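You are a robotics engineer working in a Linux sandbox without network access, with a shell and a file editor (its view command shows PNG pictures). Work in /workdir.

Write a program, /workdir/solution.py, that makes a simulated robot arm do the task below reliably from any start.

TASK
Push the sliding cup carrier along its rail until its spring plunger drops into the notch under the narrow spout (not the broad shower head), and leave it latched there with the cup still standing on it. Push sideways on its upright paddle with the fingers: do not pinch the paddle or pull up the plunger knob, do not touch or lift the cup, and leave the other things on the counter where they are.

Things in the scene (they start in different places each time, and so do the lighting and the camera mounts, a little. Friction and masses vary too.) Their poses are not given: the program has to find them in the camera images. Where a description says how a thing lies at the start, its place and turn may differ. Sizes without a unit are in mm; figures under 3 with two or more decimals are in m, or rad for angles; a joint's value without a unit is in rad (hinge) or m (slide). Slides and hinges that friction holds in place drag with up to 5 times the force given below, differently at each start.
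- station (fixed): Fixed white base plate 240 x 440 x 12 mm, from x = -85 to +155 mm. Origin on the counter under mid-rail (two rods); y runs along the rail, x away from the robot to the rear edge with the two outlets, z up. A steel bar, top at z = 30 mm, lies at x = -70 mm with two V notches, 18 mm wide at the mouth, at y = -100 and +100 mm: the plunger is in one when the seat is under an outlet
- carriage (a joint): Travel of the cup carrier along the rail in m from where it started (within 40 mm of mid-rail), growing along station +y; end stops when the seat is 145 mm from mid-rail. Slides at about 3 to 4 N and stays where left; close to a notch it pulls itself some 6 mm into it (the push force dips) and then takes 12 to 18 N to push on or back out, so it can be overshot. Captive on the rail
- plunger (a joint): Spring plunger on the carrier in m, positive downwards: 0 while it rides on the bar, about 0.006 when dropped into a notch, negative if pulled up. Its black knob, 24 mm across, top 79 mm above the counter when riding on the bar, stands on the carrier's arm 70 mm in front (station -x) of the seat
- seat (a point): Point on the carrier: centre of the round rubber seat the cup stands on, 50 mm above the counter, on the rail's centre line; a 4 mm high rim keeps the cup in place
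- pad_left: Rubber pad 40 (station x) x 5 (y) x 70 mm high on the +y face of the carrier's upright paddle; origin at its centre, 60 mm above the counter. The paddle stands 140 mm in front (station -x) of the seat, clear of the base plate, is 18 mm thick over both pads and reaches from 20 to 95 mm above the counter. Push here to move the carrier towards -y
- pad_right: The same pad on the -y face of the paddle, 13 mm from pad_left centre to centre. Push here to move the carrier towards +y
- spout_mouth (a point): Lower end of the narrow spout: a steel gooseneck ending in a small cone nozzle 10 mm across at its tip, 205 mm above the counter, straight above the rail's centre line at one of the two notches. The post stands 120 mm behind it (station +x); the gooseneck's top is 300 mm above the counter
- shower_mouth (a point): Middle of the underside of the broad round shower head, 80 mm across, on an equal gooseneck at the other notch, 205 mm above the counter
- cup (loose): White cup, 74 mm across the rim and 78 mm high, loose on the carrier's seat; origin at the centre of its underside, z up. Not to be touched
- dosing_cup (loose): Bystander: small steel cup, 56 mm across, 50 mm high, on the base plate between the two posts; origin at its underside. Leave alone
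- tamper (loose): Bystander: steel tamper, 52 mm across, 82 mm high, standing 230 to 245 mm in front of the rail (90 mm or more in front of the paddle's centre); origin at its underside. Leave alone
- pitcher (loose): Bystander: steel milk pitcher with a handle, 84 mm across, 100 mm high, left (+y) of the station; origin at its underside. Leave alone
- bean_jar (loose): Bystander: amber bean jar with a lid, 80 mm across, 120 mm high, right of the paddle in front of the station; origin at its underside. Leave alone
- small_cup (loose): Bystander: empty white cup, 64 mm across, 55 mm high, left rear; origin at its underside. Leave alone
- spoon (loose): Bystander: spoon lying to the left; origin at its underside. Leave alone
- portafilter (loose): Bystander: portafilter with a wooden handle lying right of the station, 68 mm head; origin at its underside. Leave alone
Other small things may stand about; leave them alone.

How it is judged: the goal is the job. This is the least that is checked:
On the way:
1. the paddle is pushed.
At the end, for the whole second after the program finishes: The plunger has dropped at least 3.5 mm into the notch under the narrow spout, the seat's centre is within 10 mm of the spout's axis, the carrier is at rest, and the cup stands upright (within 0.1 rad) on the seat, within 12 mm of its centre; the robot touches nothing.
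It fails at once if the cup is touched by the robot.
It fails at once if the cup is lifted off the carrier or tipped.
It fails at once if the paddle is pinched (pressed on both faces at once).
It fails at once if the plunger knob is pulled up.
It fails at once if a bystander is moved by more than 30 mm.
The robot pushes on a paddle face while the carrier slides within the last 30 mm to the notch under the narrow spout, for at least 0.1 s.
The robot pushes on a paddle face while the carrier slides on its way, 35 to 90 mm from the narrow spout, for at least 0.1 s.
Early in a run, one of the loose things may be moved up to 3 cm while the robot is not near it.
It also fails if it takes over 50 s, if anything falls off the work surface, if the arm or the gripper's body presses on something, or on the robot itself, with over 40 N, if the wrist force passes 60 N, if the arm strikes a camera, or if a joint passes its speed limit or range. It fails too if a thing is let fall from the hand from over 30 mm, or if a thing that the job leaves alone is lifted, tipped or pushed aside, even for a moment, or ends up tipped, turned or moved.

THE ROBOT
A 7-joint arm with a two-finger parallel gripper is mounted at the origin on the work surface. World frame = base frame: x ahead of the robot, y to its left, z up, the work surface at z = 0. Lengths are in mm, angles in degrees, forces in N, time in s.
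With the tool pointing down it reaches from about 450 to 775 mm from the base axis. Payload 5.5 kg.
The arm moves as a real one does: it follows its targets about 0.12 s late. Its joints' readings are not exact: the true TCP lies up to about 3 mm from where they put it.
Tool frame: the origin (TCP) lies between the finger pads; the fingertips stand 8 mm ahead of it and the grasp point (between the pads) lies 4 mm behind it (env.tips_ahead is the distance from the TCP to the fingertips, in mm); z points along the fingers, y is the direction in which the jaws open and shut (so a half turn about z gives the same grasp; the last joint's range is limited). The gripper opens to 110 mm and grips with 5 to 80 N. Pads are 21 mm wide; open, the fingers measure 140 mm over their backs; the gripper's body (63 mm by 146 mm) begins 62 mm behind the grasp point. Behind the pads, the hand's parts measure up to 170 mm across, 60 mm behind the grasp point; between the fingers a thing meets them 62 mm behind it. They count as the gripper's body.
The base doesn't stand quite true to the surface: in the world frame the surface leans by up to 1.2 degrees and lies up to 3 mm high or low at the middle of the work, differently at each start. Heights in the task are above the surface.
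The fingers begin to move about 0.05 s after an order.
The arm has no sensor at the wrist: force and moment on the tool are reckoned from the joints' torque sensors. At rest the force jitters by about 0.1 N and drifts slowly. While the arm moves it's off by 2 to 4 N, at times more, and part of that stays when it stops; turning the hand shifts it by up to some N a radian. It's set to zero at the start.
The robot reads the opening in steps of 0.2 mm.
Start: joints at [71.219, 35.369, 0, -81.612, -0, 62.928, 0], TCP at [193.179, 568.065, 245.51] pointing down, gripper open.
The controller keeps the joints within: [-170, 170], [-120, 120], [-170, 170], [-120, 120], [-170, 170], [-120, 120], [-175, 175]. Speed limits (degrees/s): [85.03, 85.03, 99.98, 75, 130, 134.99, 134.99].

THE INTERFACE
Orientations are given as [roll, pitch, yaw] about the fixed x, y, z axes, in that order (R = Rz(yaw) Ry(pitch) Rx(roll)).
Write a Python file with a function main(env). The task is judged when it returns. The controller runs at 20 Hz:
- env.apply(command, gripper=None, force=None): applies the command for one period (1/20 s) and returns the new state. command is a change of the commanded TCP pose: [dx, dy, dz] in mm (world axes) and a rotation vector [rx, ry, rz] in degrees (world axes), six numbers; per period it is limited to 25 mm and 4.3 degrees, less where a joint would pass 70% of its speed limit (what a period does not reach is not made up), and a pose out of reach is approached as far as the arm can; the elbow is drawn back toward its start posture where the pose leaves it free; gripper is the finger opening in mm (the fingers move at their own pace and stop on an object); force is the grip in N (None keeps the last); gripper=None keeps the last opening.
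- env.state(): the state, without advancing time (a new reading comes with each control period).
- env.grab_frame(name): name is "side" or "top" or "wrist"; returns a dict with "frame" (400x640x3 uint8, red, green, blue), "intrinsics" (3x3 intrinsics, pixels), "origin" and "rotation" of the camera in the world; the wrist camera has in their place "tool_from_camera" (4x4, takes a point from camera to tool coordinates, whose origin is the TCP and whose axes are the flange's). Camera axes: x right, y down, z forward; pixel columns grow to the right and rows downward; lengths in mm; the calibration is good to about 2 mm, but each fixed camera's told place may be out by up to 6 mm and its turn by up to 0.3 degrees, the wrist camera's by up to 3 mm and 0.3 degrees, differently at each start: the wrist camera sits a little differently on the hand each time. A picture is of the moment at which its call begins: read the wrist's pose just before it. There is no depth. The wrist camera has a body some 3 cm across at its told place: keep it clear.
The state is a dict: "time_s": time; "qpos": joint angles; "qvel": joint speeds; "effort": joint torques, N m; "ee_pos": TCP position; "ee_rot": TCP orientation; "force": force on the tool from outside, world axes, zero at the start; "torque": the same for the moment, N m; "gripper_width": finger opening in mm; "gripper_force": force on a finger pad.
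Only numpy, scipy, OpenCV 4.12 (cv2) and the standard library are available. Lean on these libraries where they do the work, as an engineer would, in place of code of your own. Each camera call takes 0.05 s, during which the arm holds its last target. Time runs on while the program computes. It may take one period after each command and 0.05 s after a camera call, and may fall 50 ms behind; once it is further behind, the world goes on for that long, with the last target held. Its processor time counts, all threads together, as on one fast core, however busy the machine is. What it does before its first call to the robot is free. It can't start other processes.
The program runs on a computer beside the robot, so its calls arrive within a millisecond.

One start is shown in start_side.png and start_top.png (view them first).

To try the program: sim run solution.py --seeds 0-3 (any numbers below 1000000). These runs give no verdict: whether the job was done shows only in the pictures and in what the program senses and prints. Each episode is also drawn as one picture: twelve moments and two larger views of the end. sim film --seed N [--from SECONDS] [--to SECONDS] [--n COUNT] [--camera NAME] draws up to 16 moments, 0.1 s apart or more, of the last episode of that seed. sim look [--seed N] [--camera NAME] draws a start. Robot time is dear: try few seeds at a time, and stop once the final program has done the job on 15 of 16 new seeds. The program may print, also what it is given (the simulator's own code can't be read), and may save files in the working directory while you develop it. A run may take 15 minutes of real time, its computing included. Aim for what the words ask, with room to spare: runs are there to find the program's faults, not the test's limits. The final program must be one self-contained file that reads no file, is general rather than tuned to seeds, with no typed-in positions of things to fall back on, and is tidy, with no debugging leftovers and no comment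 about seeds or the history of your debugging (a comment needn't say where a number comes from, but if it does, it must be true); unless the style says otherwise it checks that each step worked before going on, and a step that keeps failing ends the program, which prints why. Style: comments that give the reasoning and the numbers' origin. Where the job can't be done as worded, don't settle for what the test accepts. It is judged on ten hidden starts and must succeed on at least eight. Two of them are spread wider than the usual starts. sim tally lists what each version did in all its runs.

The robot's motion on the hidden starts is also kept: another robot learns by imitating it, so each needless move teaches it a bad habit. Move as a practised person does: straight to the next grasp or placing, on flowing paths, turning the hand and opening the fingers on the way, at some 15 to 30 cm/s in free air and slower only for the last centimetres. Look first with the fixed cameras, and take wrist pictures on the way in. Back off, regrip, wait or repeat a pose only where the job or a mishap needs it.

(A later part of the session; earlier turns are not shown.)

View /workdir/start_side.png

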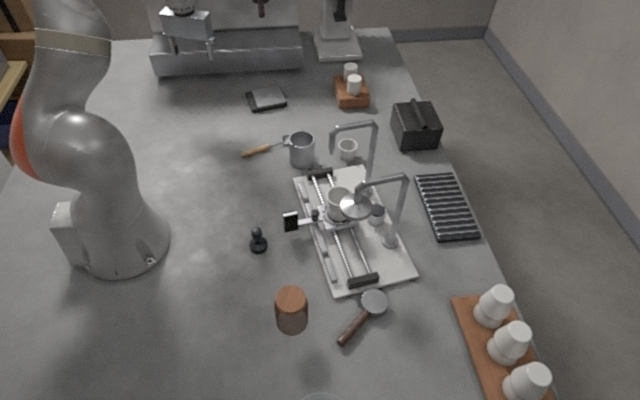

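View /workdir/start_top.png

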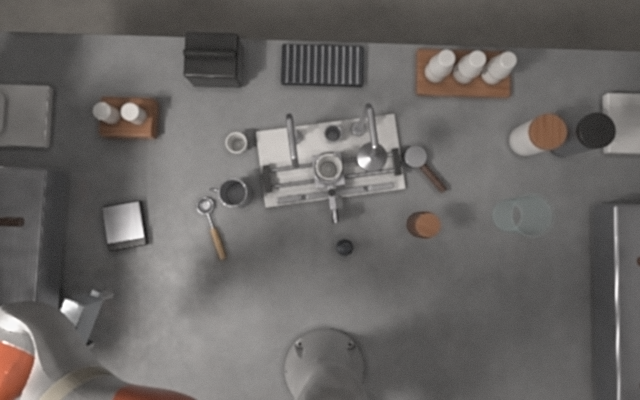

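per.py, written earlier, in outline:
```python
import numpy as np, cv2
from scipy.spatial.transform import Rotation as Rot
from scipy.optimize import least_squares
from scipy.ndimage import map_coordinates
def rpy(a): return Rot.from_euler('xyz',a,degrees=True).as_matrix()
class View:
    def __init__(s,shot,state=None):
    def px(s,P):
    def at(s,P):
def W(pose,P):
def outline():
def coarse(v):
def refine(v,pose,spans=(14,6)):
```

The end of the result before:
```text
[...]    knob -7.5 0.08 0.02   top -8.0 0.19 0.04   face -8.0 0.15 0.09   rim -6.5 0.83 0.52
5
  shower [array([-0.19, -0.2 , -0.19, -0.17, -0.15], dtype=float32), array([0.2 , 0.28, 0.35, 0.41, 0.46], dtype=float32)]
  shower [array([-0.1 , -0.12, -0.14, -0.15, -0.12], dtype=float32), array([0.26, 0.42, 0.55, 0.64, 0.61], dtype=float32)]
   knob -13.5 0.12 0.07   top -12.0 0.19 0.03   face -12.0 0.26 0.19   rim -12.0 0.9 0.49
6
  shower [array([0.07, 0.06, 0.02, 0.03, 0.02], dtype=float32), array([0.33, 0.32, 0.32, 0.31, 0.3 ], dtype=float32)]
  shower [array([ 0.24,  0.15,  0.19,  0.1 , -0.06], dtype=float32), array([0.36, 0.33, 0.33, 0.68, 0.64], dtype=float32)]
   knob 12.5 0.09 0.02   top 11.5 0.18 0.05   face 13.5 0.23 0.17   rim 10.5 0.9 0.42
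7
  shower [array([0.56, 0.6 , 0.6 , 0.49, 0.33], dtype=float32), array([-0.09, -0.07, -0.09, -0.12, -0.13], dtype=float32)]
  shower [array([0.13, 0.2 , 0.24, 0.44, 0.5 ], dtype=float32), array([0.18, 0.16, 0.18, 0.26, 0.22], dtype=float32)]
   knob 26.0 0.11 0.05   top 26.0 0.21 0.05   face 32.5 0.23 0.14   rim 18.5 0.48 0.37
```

```bash
cd /workdir; sed '/^if __name__/,$d' per.py > dev.py; sed -n '/^def ring/,/^S=\[\]/p' per2.py >> dev.py; cat >> dev.py <<'E'
import pickle
from scipy.interpolate import BPoly
def main(env):
    d={n:env.grab_frame(n) for n in('top','side')};t=View(d['top']);s=View(d['side'])
    a=refine(t,coarse(t)[1])[0];b=refine(s,a,(22,10,6))[0]
    sh=[sum(ring(v,p,[0,y,216],40) for v,p in((t,a),(s,b))) for y in(100,-100)]
    way=1 if sh[1]>sh[0] else -1
    ys=np.arange(-70,70,.5)
    s0=ys[edges(t,a,[seg((-157,4,95),(-123,4,95),(0,-1,0)),seg((-157,-4,95),(-123,-4,95),(0,1,0))],ys).argmax()]
    pose=(a+b)/2;print(pose,way,s0,env.state()['time_s'])
    st=env.state();cp=st['ee_pos'].copy();cR=Rot.from_euler('xyz',st['ee_rot'],degrees=True)
    log=[];fr=[]
    def go(p,R):
        nonlocal cp,cR
        st=env.apply(np.r_[p-cp,(R*cR.inv()).as_rotvec(degrees=True)],gripper=0,force=40);cp=p;cR=R
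        log.append((st,p));return st
    def snap():
        st=env.state();fr.append((env.grab_frame('wrist'),st))
    X=-146;Z=76;y0=s0-way*42
    ends=W(pose,[[X,y0,Z],[X,way*85,Z]]);r=np.hypot(*ends[:,:2].T).min()
    lean=np.arcsin(max(0,425-r)/275);u=ends.mean(0);u[2]=0;u/=np.linalg.norm(u)
    R1=Rot.from_rotvec(np.cross([0,0,1],u)*lean)*Rot.from_euler('xyz',[180,0,pose[2]-90],degrees=True);R0=cR
    C=np.vstack([cp,W(pose,[[X,y0+150,245],[X,y0-way*15,245],[X,y0,Z]])])
    P=BPoly(C[:,None],[0,1])(np.linspace(0,1,300));L=np.r_[0,np.linalg.norm(np.diff(P,axis=0),axis=1).cumsum()]
    n=80
    for i in range(1,n+1):
        f=i/n;f=f*f*(3-2*f)
        go(np.array([np.interp(f*L[-1],L,P[:,k]) for k in range(3)]),Rot.from_rotvec((R1*R0.inv()).as_rotvec()*min(1,f/.7))*R0)
        if i in(36,42,48,54,60,66,72,80):snap()
    y=y0;k=0
    while way*y<100-19.5+5:
        y+=way*(2 if way*y<60 else .5);st=go(W(pose,[X,y,Z]),R1);k+=1
        if k%10==0 and way*y<60:snap()
        if np.linalg.norm(st['force'])>40:break
    for i in range(6):go(cp,R1)
    snap()
    for i in range(10):y-=way*2;go(W(pose,[X,y,Z]),R1)
    for i in range(4):go(cp,R1)
    snap()
    pickle.dump(dict(d=d,log=log,fr=fr,pose=pose,a=a,b=b,s0=s0,way=way,end={n:env.grab_frame(n) for n in('top','side')}),open(f'data/r_{int(d["top"]["origin"][0])}.pkl','wb'))
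E
sim run dev.py --seeds 0-1; ls data pics
```

```text
seed 0: ran (11.92 s, 0.53 s of it while the program computed)
  peaks (forces smoothed over 0.04 s; joint_speed as a share of its limit): {'wrist_N': 21.32, 'joint_speed': 0.38}
  printed:
    [ 549.58826408 -151.00606041  -27.91109879] 1 31.0 0.625
seed 1: ran (12.48 s, 0.48 s of it while the program computed)
  peaks (forces smoothed over 0.04 s; joint_speed as a share of its limit): {'wrist_N': 11.59, 'joint_speed': 0.44}
  printed:
    [539.84396309 179.14260989  38.70622759] -1 -9.0 0.5833
seed 0 drawn, picture: /workdir/pics/film_10_0.png
seed 1 drawn, picture: /workdir/pics/film_10_1.png
2 run
data:
r_468.pkl
r_472.pkl
s0.pkl
s1.pkl
s2.pkl
s3.pkl
s4.pkl
s5.pkl
s6.pkl
s7.pkl

pics:
S.png
T.png
W.png
Z.png
film_10_0.png
film_10_1.png
look_1.png
```

```bash
cd /workdir; cat > an.py <<'E'
from per import *
import pickle
np.set_printoptions(precision=2,suppress=True,legacy='1.25')
for k in(468,472):
    r=pickle.load(open(f'data/r_{k}.pkl','rb'));p=r['pose'];R=rpy([0,0,p[2]]);o=np.r_[p[:2],0]
    for st,c in r['log'][76:]:
        print(round(st['time_s'],2),((c-o)@R)[1].round(1),(st['ee_pos']-o)@R,st['force']@R)
    print(st)
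    F=[f['frame'][...,::-1] for f,s in r['fr']];F=F[0:8:2]+F[-8:]
    cv2.imwrite(f'pics/W{k}.png',np.vstack([np.hstack(F[i:i+3]) for i in(0,3,6,9)]))
E
python3 an.py
```

View /workdir/pics/W468.png

View /workdir/pics/W472.png

View /workdir/pics/film_10_0.png

```text
4.83 -11.3 [-146.01  -11.63   85.84] [ 0.36  0.23 -0.98]
4.88 -11.1 [-146.01  -11.46   82.68] [ 0.15 -0.02 -1.21]
4.92 -11.0 [-146.03  -11.32   80.12] [ 0.17  0.95 -1.51]
4.97 -11.0 [-146.06  -11.19   78.22] [-0.39  0.02 -2.05]
5.08 -9.0 [-146.06  -11.01   76.42] [ 0.47 -0.97 -0.52]
5.12 -7.0 [-146.04  -10.27   76.17] [ 0.09 -1.24 -0.56]
5.17 -5.0 [-146.05   -8.89   76.07] [-0.43 -1.62  0.29]
5.22 -3.0 [-146.01   -7.12   76.02] [ 0.17 -0.94  0.56]
5.28 -1.0 [-146.     -5.21   76.01] [ 0.25 -0.99 -0.14]
5.33 1.0 [-146.     -3.24   76.  ] [ 0.25  0.08 -1.9 ]
5.38 3.0 [-145.99   -1.25   76.  ] [-0.12  0.23 -0.31]
5.42 5.0 [-146.      0.75   76.  ] [ 0.61 -0.88 -0.35]
5.47 7.0 [-145.99    2.74   76.  ] [ 0.42 -0.49 -0.49]
5.53 9.0 [-146.      4.74   75.99] [ 1.17 -0.98 -0.72]
5.62 11.0 [-145.99    8.08   76.  ] [-0.01 -0.21 -1.12]
5.67 13.0 [-146.      9.34   76.  ] [ 0.77 -0.98 -0.57]
5.72 15.0 [-146.     10.97   76.  ] [ 1.75 -0.69 -0.44]
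5.78 17.0 [-146.     12.63   75.99] [ 0.39 -6.13  0.87]
5.83 19.0 [-146.01   14.48   75.99] [-0.36 -6.4   1.46]
5.88 21.0 [-146.02   16.43   75.99] [ 0.39 -5.94  2.4 ]
5.92 23.0 [-146.02   18.42   76.  ] [ 0.44 -6.86  3.  ]
5.97 25.0 [-146.02   20.42   76.01] [-0.06 -6.89  4.52]
6.03 27.0 [-146.02   22.42   76.02] [-1.28 -5.99  4.35]
6.08 29.0 [-146.02   24.42   76.03] [-1.31 -5.78  4.54]
6.17 31.0 [-146.03   27.78   76.03] [-0.64 -5.36  4.04]
6.22 33.0 [-146.03   29.04   76.03] [-0.1  -7.24  4.42]
6.28 35.0 [-146.03   30.65   76.03] [-0.56 -6.25  4.4 ]
6.33 37.0 [-146.04   32.51   76.03] [-1.02 -5.98  4.97]
6.38 39.0 [-146.04   34.45   76.03] [ 0.02 -5.57  5.03]
6.42 41.0 [-146.04   36.43   76.03] [-1.11 -6.75  5.63]
6.47 43.0 [-146.03   38.42   76.03] [-1.26 -6.07  5.89]
6.53 45.0 [-146.03   40.39   76.03] [-0.74 -7.02  5.14]
6.58 47.0 [-146.01   42.38   76.04] [-0.95 -6.19  5.15]
6.62 49.0 [-146.04   44.45   76.03] [-1.51 -6.58  5.43]
6.72 51.0 [-146.04   47.78   76.02] [-0.96 -4.93  4.45]
6.78 53.0 [-146.03   49.     76.03] [-2.01 -6.66  5.34]
6.83 55.0 [-146.02   50.62   76.03] [-1.63 -6.43  4.92]
6.88 57.0 [-146.02   52.49   76.04] [-2.14 -5.89  4.56]
6.92 59.0 [-146.05   54.5    76.03] [-1.88 -5.7   5.49]
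6.97 61.0 [-146.06   56.44   76.02] [-2.18 -6.51  5.85]
7.03 61.5 [-146.05   58.38   76.02] [-1.19 -6.53  4.01]
7.08 62.0 [-146.05   59.89   76.02] [-1.45 -5.58  4.58]
7.12 62.5 [-146.06   60.85   76.02] [-1.86 -5.8   4.8 ]
7.17 63.0 [-146.05   61.53   76.02] [-1.69 -5.76  5.2 ]
7.22 63.5 [-146.02   62.04   76.03] [-1.18 -5.35  4.48]
7.28 64.0 [-146.04   62.6    76.02] [-0.48 -5.21  4.2 ]
7.33 64.5 [-146.03   63.13   76.03] [-0.28 -5.64  4.14]
7.38 65.0 [-146.03   63.63   76.03] [-0.26 -5.88  4.68]
7.42 65.5 [-146.06   64.18   76.02] [-0.59 -6.2   3.53]
7.47 66.0 [-146.06   64.65   76.02] [ 0.35 -6.12  3.15]
7.53 66.5 [-146.04   65.09   76.01] [ 0.35 -5.75  4.07]
7.58 67.0 [-146.03   65.61   76.02] [ 0.18 -5.08  4.07]
7.62 67.5 [-146.03   66.12   76.02] [ 0.33 -4.84  3.72]
7.67 68.0 [-146.03   66.64   76.03] [ 0.03 -4.83  4.25]
7.72 68.5 [-146.06   67.19   76.02] [ 0.12 -3.97  2.87]
7.78 69.0 [-146.05   67.68   76.02] [ 0.24 -2.6   2.43]
7.83 69.5 [-146.03   68.17   76.01] [ 0.23 -3.37  2.39]
7.88 70.0 [-146.03   68.67   76.01] [ 0.62 -3.97  3.26]
7.92 70.5 [-146.06   69.21   76.01] [ 0.55 -3.53  3.02]
7.97 71.0 [-146.05   69.64   76.01] [ 0.13 -5.59  3.91]
8.03 71.5 [-146.04   70.26   76.01] [ 0.28 -3.14  2.1 ]
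8.07 72.0 [-146.04   70.67   76.  ] [ 0.67 -3.47  2.86]
8.12 72.5 [-146.04   71.15   76.  ] [ 0.29 -3.54  2.96]
8.18 73.0 [-146.03   71.7    76.01] [ 0.4  -2.5   2.62]
8.22 73.5 [-146.03   72.26   76.01] [ 0.2  -2.25  2.16]
8.28 74.0 [-146.02   72.8    76.01] [ 0.19 -1.73  1.72]
8.32 74.5 [-146.02   73.33   76.  ] [ 0.37 -1.79  1.67]
8.38 75.0 [-146.01   73.92   76.01] [ 0.57 -0.53 -0.06]
8.43 75.5 [-146.03   74.43   75.99] [ 0.23 -0.6   0.26]
8.47 76.0 [-146.02   74.92   76.  ] [ 0.57 -0.68  0.49]
8.53 76.5 [-146.02   75.41   75.99] [ 0.43 -0.74  0.17]
8.57 77.0 [-146.01   75.88   75.99] [ 0.33 -0.62  0.23]
8.62 77.5 [-146.02   76.45   76.  ] [ 0.48 -0.99 -0.23]
8.68 78.0 [-146.01   76.92   76.  ] [ 0.16 -1.11  0.14]
8.72 78.5 [-146.01   77.37   76.  ] [ 0.34 -0.95  0.31]
8.78 79.0 [-146.03   77.94   76.  ] [ 0.68 -0.6   0.05]
8.82 79.5 [-146.02   78.4    76.  ] [ 0.07 -0.71  0.  ]
8.88 80.0 [-146.01   78.83   76.  ] [ 0.21 -3.72  0.96]
8.93 80.5 [-146.03   79.11   75.98] [ 0.81 -9.98  3.38]
8.97 81.0 [-146.07   79.37   75.97] [  0.68 -15.12   5.18]
9.03 81.5 [-146.06   79.6    75.96] [  0.18 -19.31   6.7 ]
9.07 82.0 [-146.06   79.79   75.95] [  0.13 -22.15   8.21]
9.12 82.5 [-146.04   80.53   75.97] [ -0.28 -15.     6.19]
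9.18 83.0 [-146.05   81.01   75.97] [  0.24 -19.36   7.77]
9.22 83.5 [-146.04   81.56   75.98] [ -0.44 -15.63   7.06]
9.28 84.0 [-146.08   82.04   75.98] [ -0.25 -19.47   8.96]
9.32 84.5 [-146.08   82.58   75.98] [ -0.65 -15.49   8.  ]
9.38 85.0 [-146.09   82.98   75.97] [  0.2  -19.6    9.16]
9.43 85.5 [-146.08   83.54   75.98] [ -0.86 -16.1    7.83]
9.47 85.5 [-146.07   83.92   75.98] [ -0.29 -14.46   8.13]
9.53 85.5 [-146.05   84.44   75.99] [  0.26 -13.66   6.78]
9.57 85.5 [-146.04   84.65   76.  ] [ -0.45 -10.78   6.3 ]
9.62 85.5 [-146.03   84.93   76.01] [-0.18 -7.93  5.09]
9.68 85.5 [-146.02   85.07   76.02] [ 0.01 -8.27  4.6 ]
9.72 85.5 [-146.     85.12   76.02] [ 0.28 -7.94  4.19]
9.82 83.5 [-146.     85.09   76.02] [ 0.51 -6.06  3.69]
9.88 81.5 [-145.98   84.63   76.02] [ 0.77 -0.2  -0.39]
9.93 79.5 [-145.99   83.36   76.  ] [ 1.09 -0.44  0.88]
9.97 77.5 [-146.06   81.59   75.97] [ 0.61 -1.41  0.46]
10.03 75.5 [-146.02   79.69   75.99] [-0.39 -0.54 -1.08]
10.07 73.5 [-146.     77.74   76.  ] [-0.06  0.79 -0.47]
10.12 71.5 [-146.     75.76   75.99] [0.41 2.43 0.09]
10.18 69.5 [-145.99   73.76   75.99] [ 1.37  1.18 -0.53]
10.22 67.5 [-146.     71.76   75.99] [ 1.02  0.38 -0.97]
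10.28 65.5 [-145.99   69.76   76.  ] [ 1.67 -0.17 -0.81]
10.32 65.5 [-145.99   67.81   76.  ] [0.78 0.07 0.3 ]
10.38 65.5 [-145.94   66.49   76.01] [ 0.47 -0.01  0.19]
10.43 65.5 [-145.98   65.88   76.  ] [ 0.63  0.67 -0.18]
10.47 65.5 [-145.99   65.63   76.  ] [ 0.5   1.12 -0.4 ]
{'time_s': 10.475, 'qpos': array([   0.67,   36.72,   -4.67, -113.14,    5.52,   30.35,  -69.93]), 'qvel': array([-0.52, -0.1 ,  0.23, -0.23, -0.19, -0.18, -0.24]), 'effort': array([ -0.07, -50.09,  -2.74,  13.57,  -0.4 ,   0.25,   0.12]), 'ee_pos': array([451.31, -24.67,  76.  ]), 'ee_rot': array([ 180.  ,   -0.  , -117.92]), 'force': array([ 0.97,  0.75, -0.4 ]), 'torque': array([ 0.18, -0.16,  0.06]), 'gripper_force': 0.0, 'gripper_width': 0.484}
4.78 33.2 [-145.98   33.74   83.26] [5.45 2.9  0.24]
4.83 33.1 [-146.03   33.48   80.89] [5.63 2.45 1.15]
4.88 33.0 [-146.04   33.3    79.01] [5.08 1.67 1.09]
4.93 33.0 [-146.05   33.17   77.62] [4.5  2.21 0.38]
5.03 31.0 [-146.05   32.99   76.31] [4.77 2.41 0.76]
5.08 29.0 [-146.06   32.31   76.11] [4.73 3.22 0.63]
5.13 27.0 [-146.02   30.89   76.05] [5.77 2.71 1.22]
5.18 25.0 [-146.     29.12   76.02] [5.26 3.47 1.53]
5.23 23.0 [-146.     27.21   76.  ] [6.35 4.03 0.95]
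5.28 21.0 [-146.     25.24   76.  ] [ 5.78  3.59 -0.09]
5.33 19.0 [-146.     23.25   76.  ] [5.56 3.97 0.48]
5.38 17.0 [-146.     21.25   76.  ] [5.15 3.24 0.69]
5.43 15.0 [-145.99   19.26   76.  ] [4.12 2.55 0.65]
5.48 13.0 [-146.     17.26   76.  ] [4.66 3.14 0.16]
5.58 11.0 [-146.     13.93   76.  ] [4.54 3.04 0.36]
5.63 9.0 [-146.     12.66   76.  ] [4.2  3.71 0.31]
5.68 7.0 [-146.     11.02   76.  ] [4.63 3.94 0.31]
5.73 5.0 [-145.99    9.17   76.  ] [4.67 3.61 0.86]
5.78 3.0 [-146.01    7.49   75.98] [ 5.65 10.07  2.11]
5.83 1.0 [-146.01    5.65   75.97] [ 6.07 10.52  1.18]
5.88 -1.0 [-146.      3.69   75.97] [ 5.98 11.2   0.04]
5.93 -3.0 [-145.99    1.7    75.96] [ 6.72 11.67 -0.45]
5.98 -5.0 [-145.98   -0.3    75.95] [ 5.31 11.92 -1.23]
6.03 -7.0 [-145.97   -2.29   75.94] [ 6.66 10.71 -1.46]
6.13 -9.0 [-145.97   -5.64   75.92] [ 7.83 10.66 -3.97]
6.18 -11.0 [-145.96   -6.89   75.92] [ 7.21 11.41 -3.83]
6.23 -13.0 [-145.95   -8.5    75.91] [ 7.88 11.92 -4.31]
6.28 -15.0 [-145.94  -10.35   75.91] [ 7.53 12.4  -5.75]
6.33 -17.0 [-145.93  -12.29   75.9 ] [ 8.03 12.38 -5.52]
6.38 -19.0 [-145.92  -14.27   75.89] [ 7.77 11.36 -6.03]
6.43 -21.0 [-145.93  -16.24   75.88] [ 9.12 11.79 -6.52]
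6.48 -23.0 [-145.92  -18.23   75.88] [ 9.91 10.07 -7.51]
6.53 -25.0 [-145.91  -20.23   75.86] [10.24 10.23 -7.7 ]
6.58 -27.0 [-145.9   -22.22   75.87] [10.55 10.59 -7.5 ]
6.68 -29.0 [-145.93  -25.59   75.87] [ 9.6  10.28 -5.92]
6.73 -31.0 [-145.92  -26.84   75.87] [ 9.59 11.12 -6.44]
6.78 -33.0 [-145.92  -28.45   75.86] [10.05 10.85 -6.82]
6.83 -35.0 [-145.9   -30.3    75.86] [10.23 11.58 -7.2 ]
6.88 -37.0 [-145.9   -32.24   75.86] [10.68 11.06 -7.7 ]
6.93 -39.0 [-145.9   -34.22   75.85] [10.97 10.49 -7.27]
6.98 -41.0 [-145.9   -36.21   75.85] [10.72 10.07 -6.37]
7.03 -43.0 [-145.91  -38.2    75.85] [10.39  9.59 -7.71]
7.08 -45.0 [-145.91  -40.19   75.85] [ 8.99  9.71 -7.07]
7.13 -47.0 [-145.9   -42.2    75.85] [ 8.81 10.58 -6.62]
7.23 -49.0 [-145.92  -45.56   75.86] [ 8.57 10.06 -6.19]
7.28 -51.0 [-145.91  -46.81   75.86] [ 8.43 11.09 -6.53]
7.33 -53.0 [-145.91  -48.43   75.85] [ 8.76 11.24 -6.66]
7.38 -55.0 [-145.91  -50.27   75.84] [ 8.65 10.07 -7.09]
7.43 -57.0 [-145.91  -52.21   75.84] [ 8.7  11.11 -7.42]
7.48 -59.0 [-145.9   -54.19   75.84] [ 8.65 11.74 -6.84]
7.53 -61.0 [-145.91  -56.18   75.84] [ 8.72 11.62 -7.14]
7.58 -61.5 [-145.91  -58.13   75.83] [ 9.   10.25 -6.45]
7.63 -62.0 [-145.91  -59.66   75.85] [ 9.67  9.12 -6.51]
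7.68 -62.5 [-145.92  -60.63   75.85] [ 9.59  8.77 -6.22]
7.73 -63.0 [-145.92  -61.31   75.85] [ 9.93  9.04 -5.93]
7.78 -63.5 [-145.93  -61.88   75.85] [ 9.64  9.19 -5.59]
7.83 -64.0 [-145.92  -62.4    75.85] [ 9.61  9.33 -5.97]
7.88 -64.5 [-145.92  -62.9    75.85] [ 9.58  9.05 -6.17]
7.93 -65.0 [-145.93  -63.41   75.84] [ 9.28  9.17 -5.95]
7.98 -65.5 [-145.92  -63.9    75.85] [ 9.29  7.95 -5.23]
8.03 -66.0 [-145.92  -64.41   75.85] [ 9.02  8.23 -4.81]
8.08 -66.5 [-145.92  -64.91   75.85] [ 9.24  8.74 -5.04]
8.13 -67.0 [-145.93  -65.42   75.85] [ 9.53  8.93 -4.76]
8.18 -67.5 [-145.93  -65.91   75.85] [ 9.73  8.81 -5.  ]
8.23 -68.0 [-145.93  -66.4    75.84] [10.05  9.91 -5.74]
8.28 -68.5 [-145.92  -66.9    75.85] [ 9.21  9.97 -5.55]
8.33 -69.0 [-145.92  -67.39   75.84] [ 8.99  8.68 -4.96]
8.38 -69.5 [-145.93  -67.9    75.84] [ 9.09 10.17 -5.33]
8.43 -70.0 [-145.92  -68.39   75.84] [ 8.98  9.99 -6.02]
8.48 -70.5 [-145.92  -68.89   75.85] [ 8.54  9.35 -4.98]
8.53 -71.0 [-145.92  -69.41   75.85] [ 8.68 10.89 -5.53]
8.58 -71.5 [-145.92  -69.9    75.84] [ 8.51 10.01 -5.44]
8.63 -72.0 [-145.93  -70.4    75.85] [ 8.59 10.29 -5.31]
8.68 -72.5 [-145.93  -70.9    75.84] [ 8.59 10.73 -5.7 ]
8.73 -73.0 [-145.93  -71.39   75.84] [ 8.64  9.93 -5.56]
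8.78 -73.5 [-145.93  -71.89   75.84] [ 9.05 10.57 -5.86]
8.83 -74.0 [-145.92  -72.4    75.85] [ 8.45 11.13 -5.16]
8.88 -74.5 [-145.93  -72.9    75.84] [ 8.51 10.4  -5.2 ]
8.93 -75.0 [-145.93  -73.4    75.84] [ 7.85 10.13 -5.33]
8.98 -75.5 [-145.93  -73.93   75.85] [ 8.37 10.48 -5.75]
9.03 -76.0 [-145.94  -74.47   75.86] [ 7.75  8.45 -4.91]
9.08 -76.5 [-145.95  -75.01   75.87] [ 8.14  9.02 -4.86]
9.13 -77.0 [-145.95  -75.48   75.87] [ 7.44  8.69 -4.42]
9.18 -77.5 [-145.96  -75.95   75.87] [ 7.86  8.83 -4.26]
9.23 -78.0 [-145.97  -76.48   75.87] [ 6.88  6.35 -3.06]
9.28 -78.5 [-145.97  -77.02   75.88] [ 7.91  8.9  -4.17]
9.33 -79.0 [-145.97  -77.47   75.87] [ 7.83  9.07 -3.69]
9.38 -79.5 [-145.96  -77.99   75.88] [ 7.38  9.   -4.34]
9.43 -80.0 [-145.96  -78.53   75.88] [ 7.04  7.47 -4.19]
9.48 -80.5 [-145.97  -79.09   75.89] [ 7.    6.18 -3.35]
9.53 -81.0 [-145.97  -79.65   75.91] [ 6.36  6.   -2.41]
9.58 -81.5 [-145.98  -80.21   75.93] [ 6.04  5.38 -1.14]
9.63 -82.0 [-146.    -80.79   75.95] [ 6.03  4.76 -0.81]
9.68 -82.5 [-146.    -81.31   75.96] [ 6.31  4.46 -0.72]
9.73 -83.0 [-146.    -81.81   75.96] [ 6.26  4.87 -0.4 ]
9.78 -83.5 [-146.    -82.31   75.95] [ 5.39  5.15 -0.7 ]
9.83 -84.0 [-146.01  -82.81   75.95] [ 5.36  5.16 -0.83]
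9.88 -84.5 [-146.01  -83.31   75.95] [ 5.1   5.49 -1.37]
9.93 -85.0 [-146.01  -83.79   75.95] [ 5.15  5.65 -1.61]
9.98 -85.5 [-146.    -84.29   75.95] [ 4.78  5.35 -2.09]
10.03 -85.5 [-146.    -84.77   75.95] [ 5.11  5.   -1.82]
10.08 -85.5 [-146.02  -85.12   75.94] [ 5.19  4.18 -1.32]
10.13 -85.5 [-146.02  -85.28   75.95] [ 4.98  5.1  -1.26]
10.18 -85.5 [-146.04  -85.31   75.95] [ 5.09  5.19 -0.96]
10.23 -85.5 [-146.03  -85.32   75.95] [ 4.89  5.18 -0.91]
10.28 -85.5 [-146.04  -85.31   75.94] [ 5.01  5.17 -1.13]
10.38 -83.5 [-145.97  -85.22   75.94] [ 5.1   3.59 -0.98]
10.43 -81.5 [-145.99  -84.72   75.98] [4.84 1.93 0.66]
10.48 -79.5 [-146.07  -83.33   75.97] [5.7  2.34 1.16]
10.53 -77.5 [-146.02  -81.6    75.99] [ 5.72  2.94 -0.01]
10.58 -75.5 [-146.01  -79.71   75.99] [ 5.76  2.28 -0.46]
10.63 -73.5 [-145.99  -77.74   76.  ] [ 5.46  1.83 -0.71]
10.68 -71.5 [-146.    -75.75   76.  ] [ 4.88  1.57 -0.58]
10.73 -69.5 [-146.    -73.76   76.  ] [ 5.45  0.95 -0.22]
10.78 -67.5 [-146.    -71.77   76.  ] [5.64 1.02 0.33]
10.83 -65.5 [-146.    -69.76   76.  ] [ 6.17  1.24 -0.09]
10.88 -65.5 [-146.    -67.81   75.99] [ 6.67  1.32 -0.14]
10.93 -65.5 [-145.92  -66.52   76.02] [ 5.64  1.93 -0.81]
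10.98 -65.5 [-145.98  -65.89   76.  ] [ 5.73  2.03 -0.55]
11.03 -65.5 [-146.    -65.65   76.  ] [ 6.25  1.82 -0.6 ]
{'time_s': 11.0333, 'qpos': array([   4.81,   38.19,   -0.36, -109.66,    0.3 ,   33.01, -124.44]), 'qvel': array([ 0.26, -0.1 ,  0.01, -0.31,  0.06, -0.21,  0.4 ]), 'effort': array([ -3.41, -51.61,  -3.37,  13.52,  -0.42,   0.64,   0.48]), 'ee_pos': array([466.97,  36.61,  76.  ]), 'ee_rot': array([179.26,   0.43, -51.29]), 'force': array([ 3.74,  5.32, -0.6 ]), 'torque': array([ 0.19, -0.09,  0.45]), 'gripper_force': 0.0, 'gripper_width': 0.484}
```

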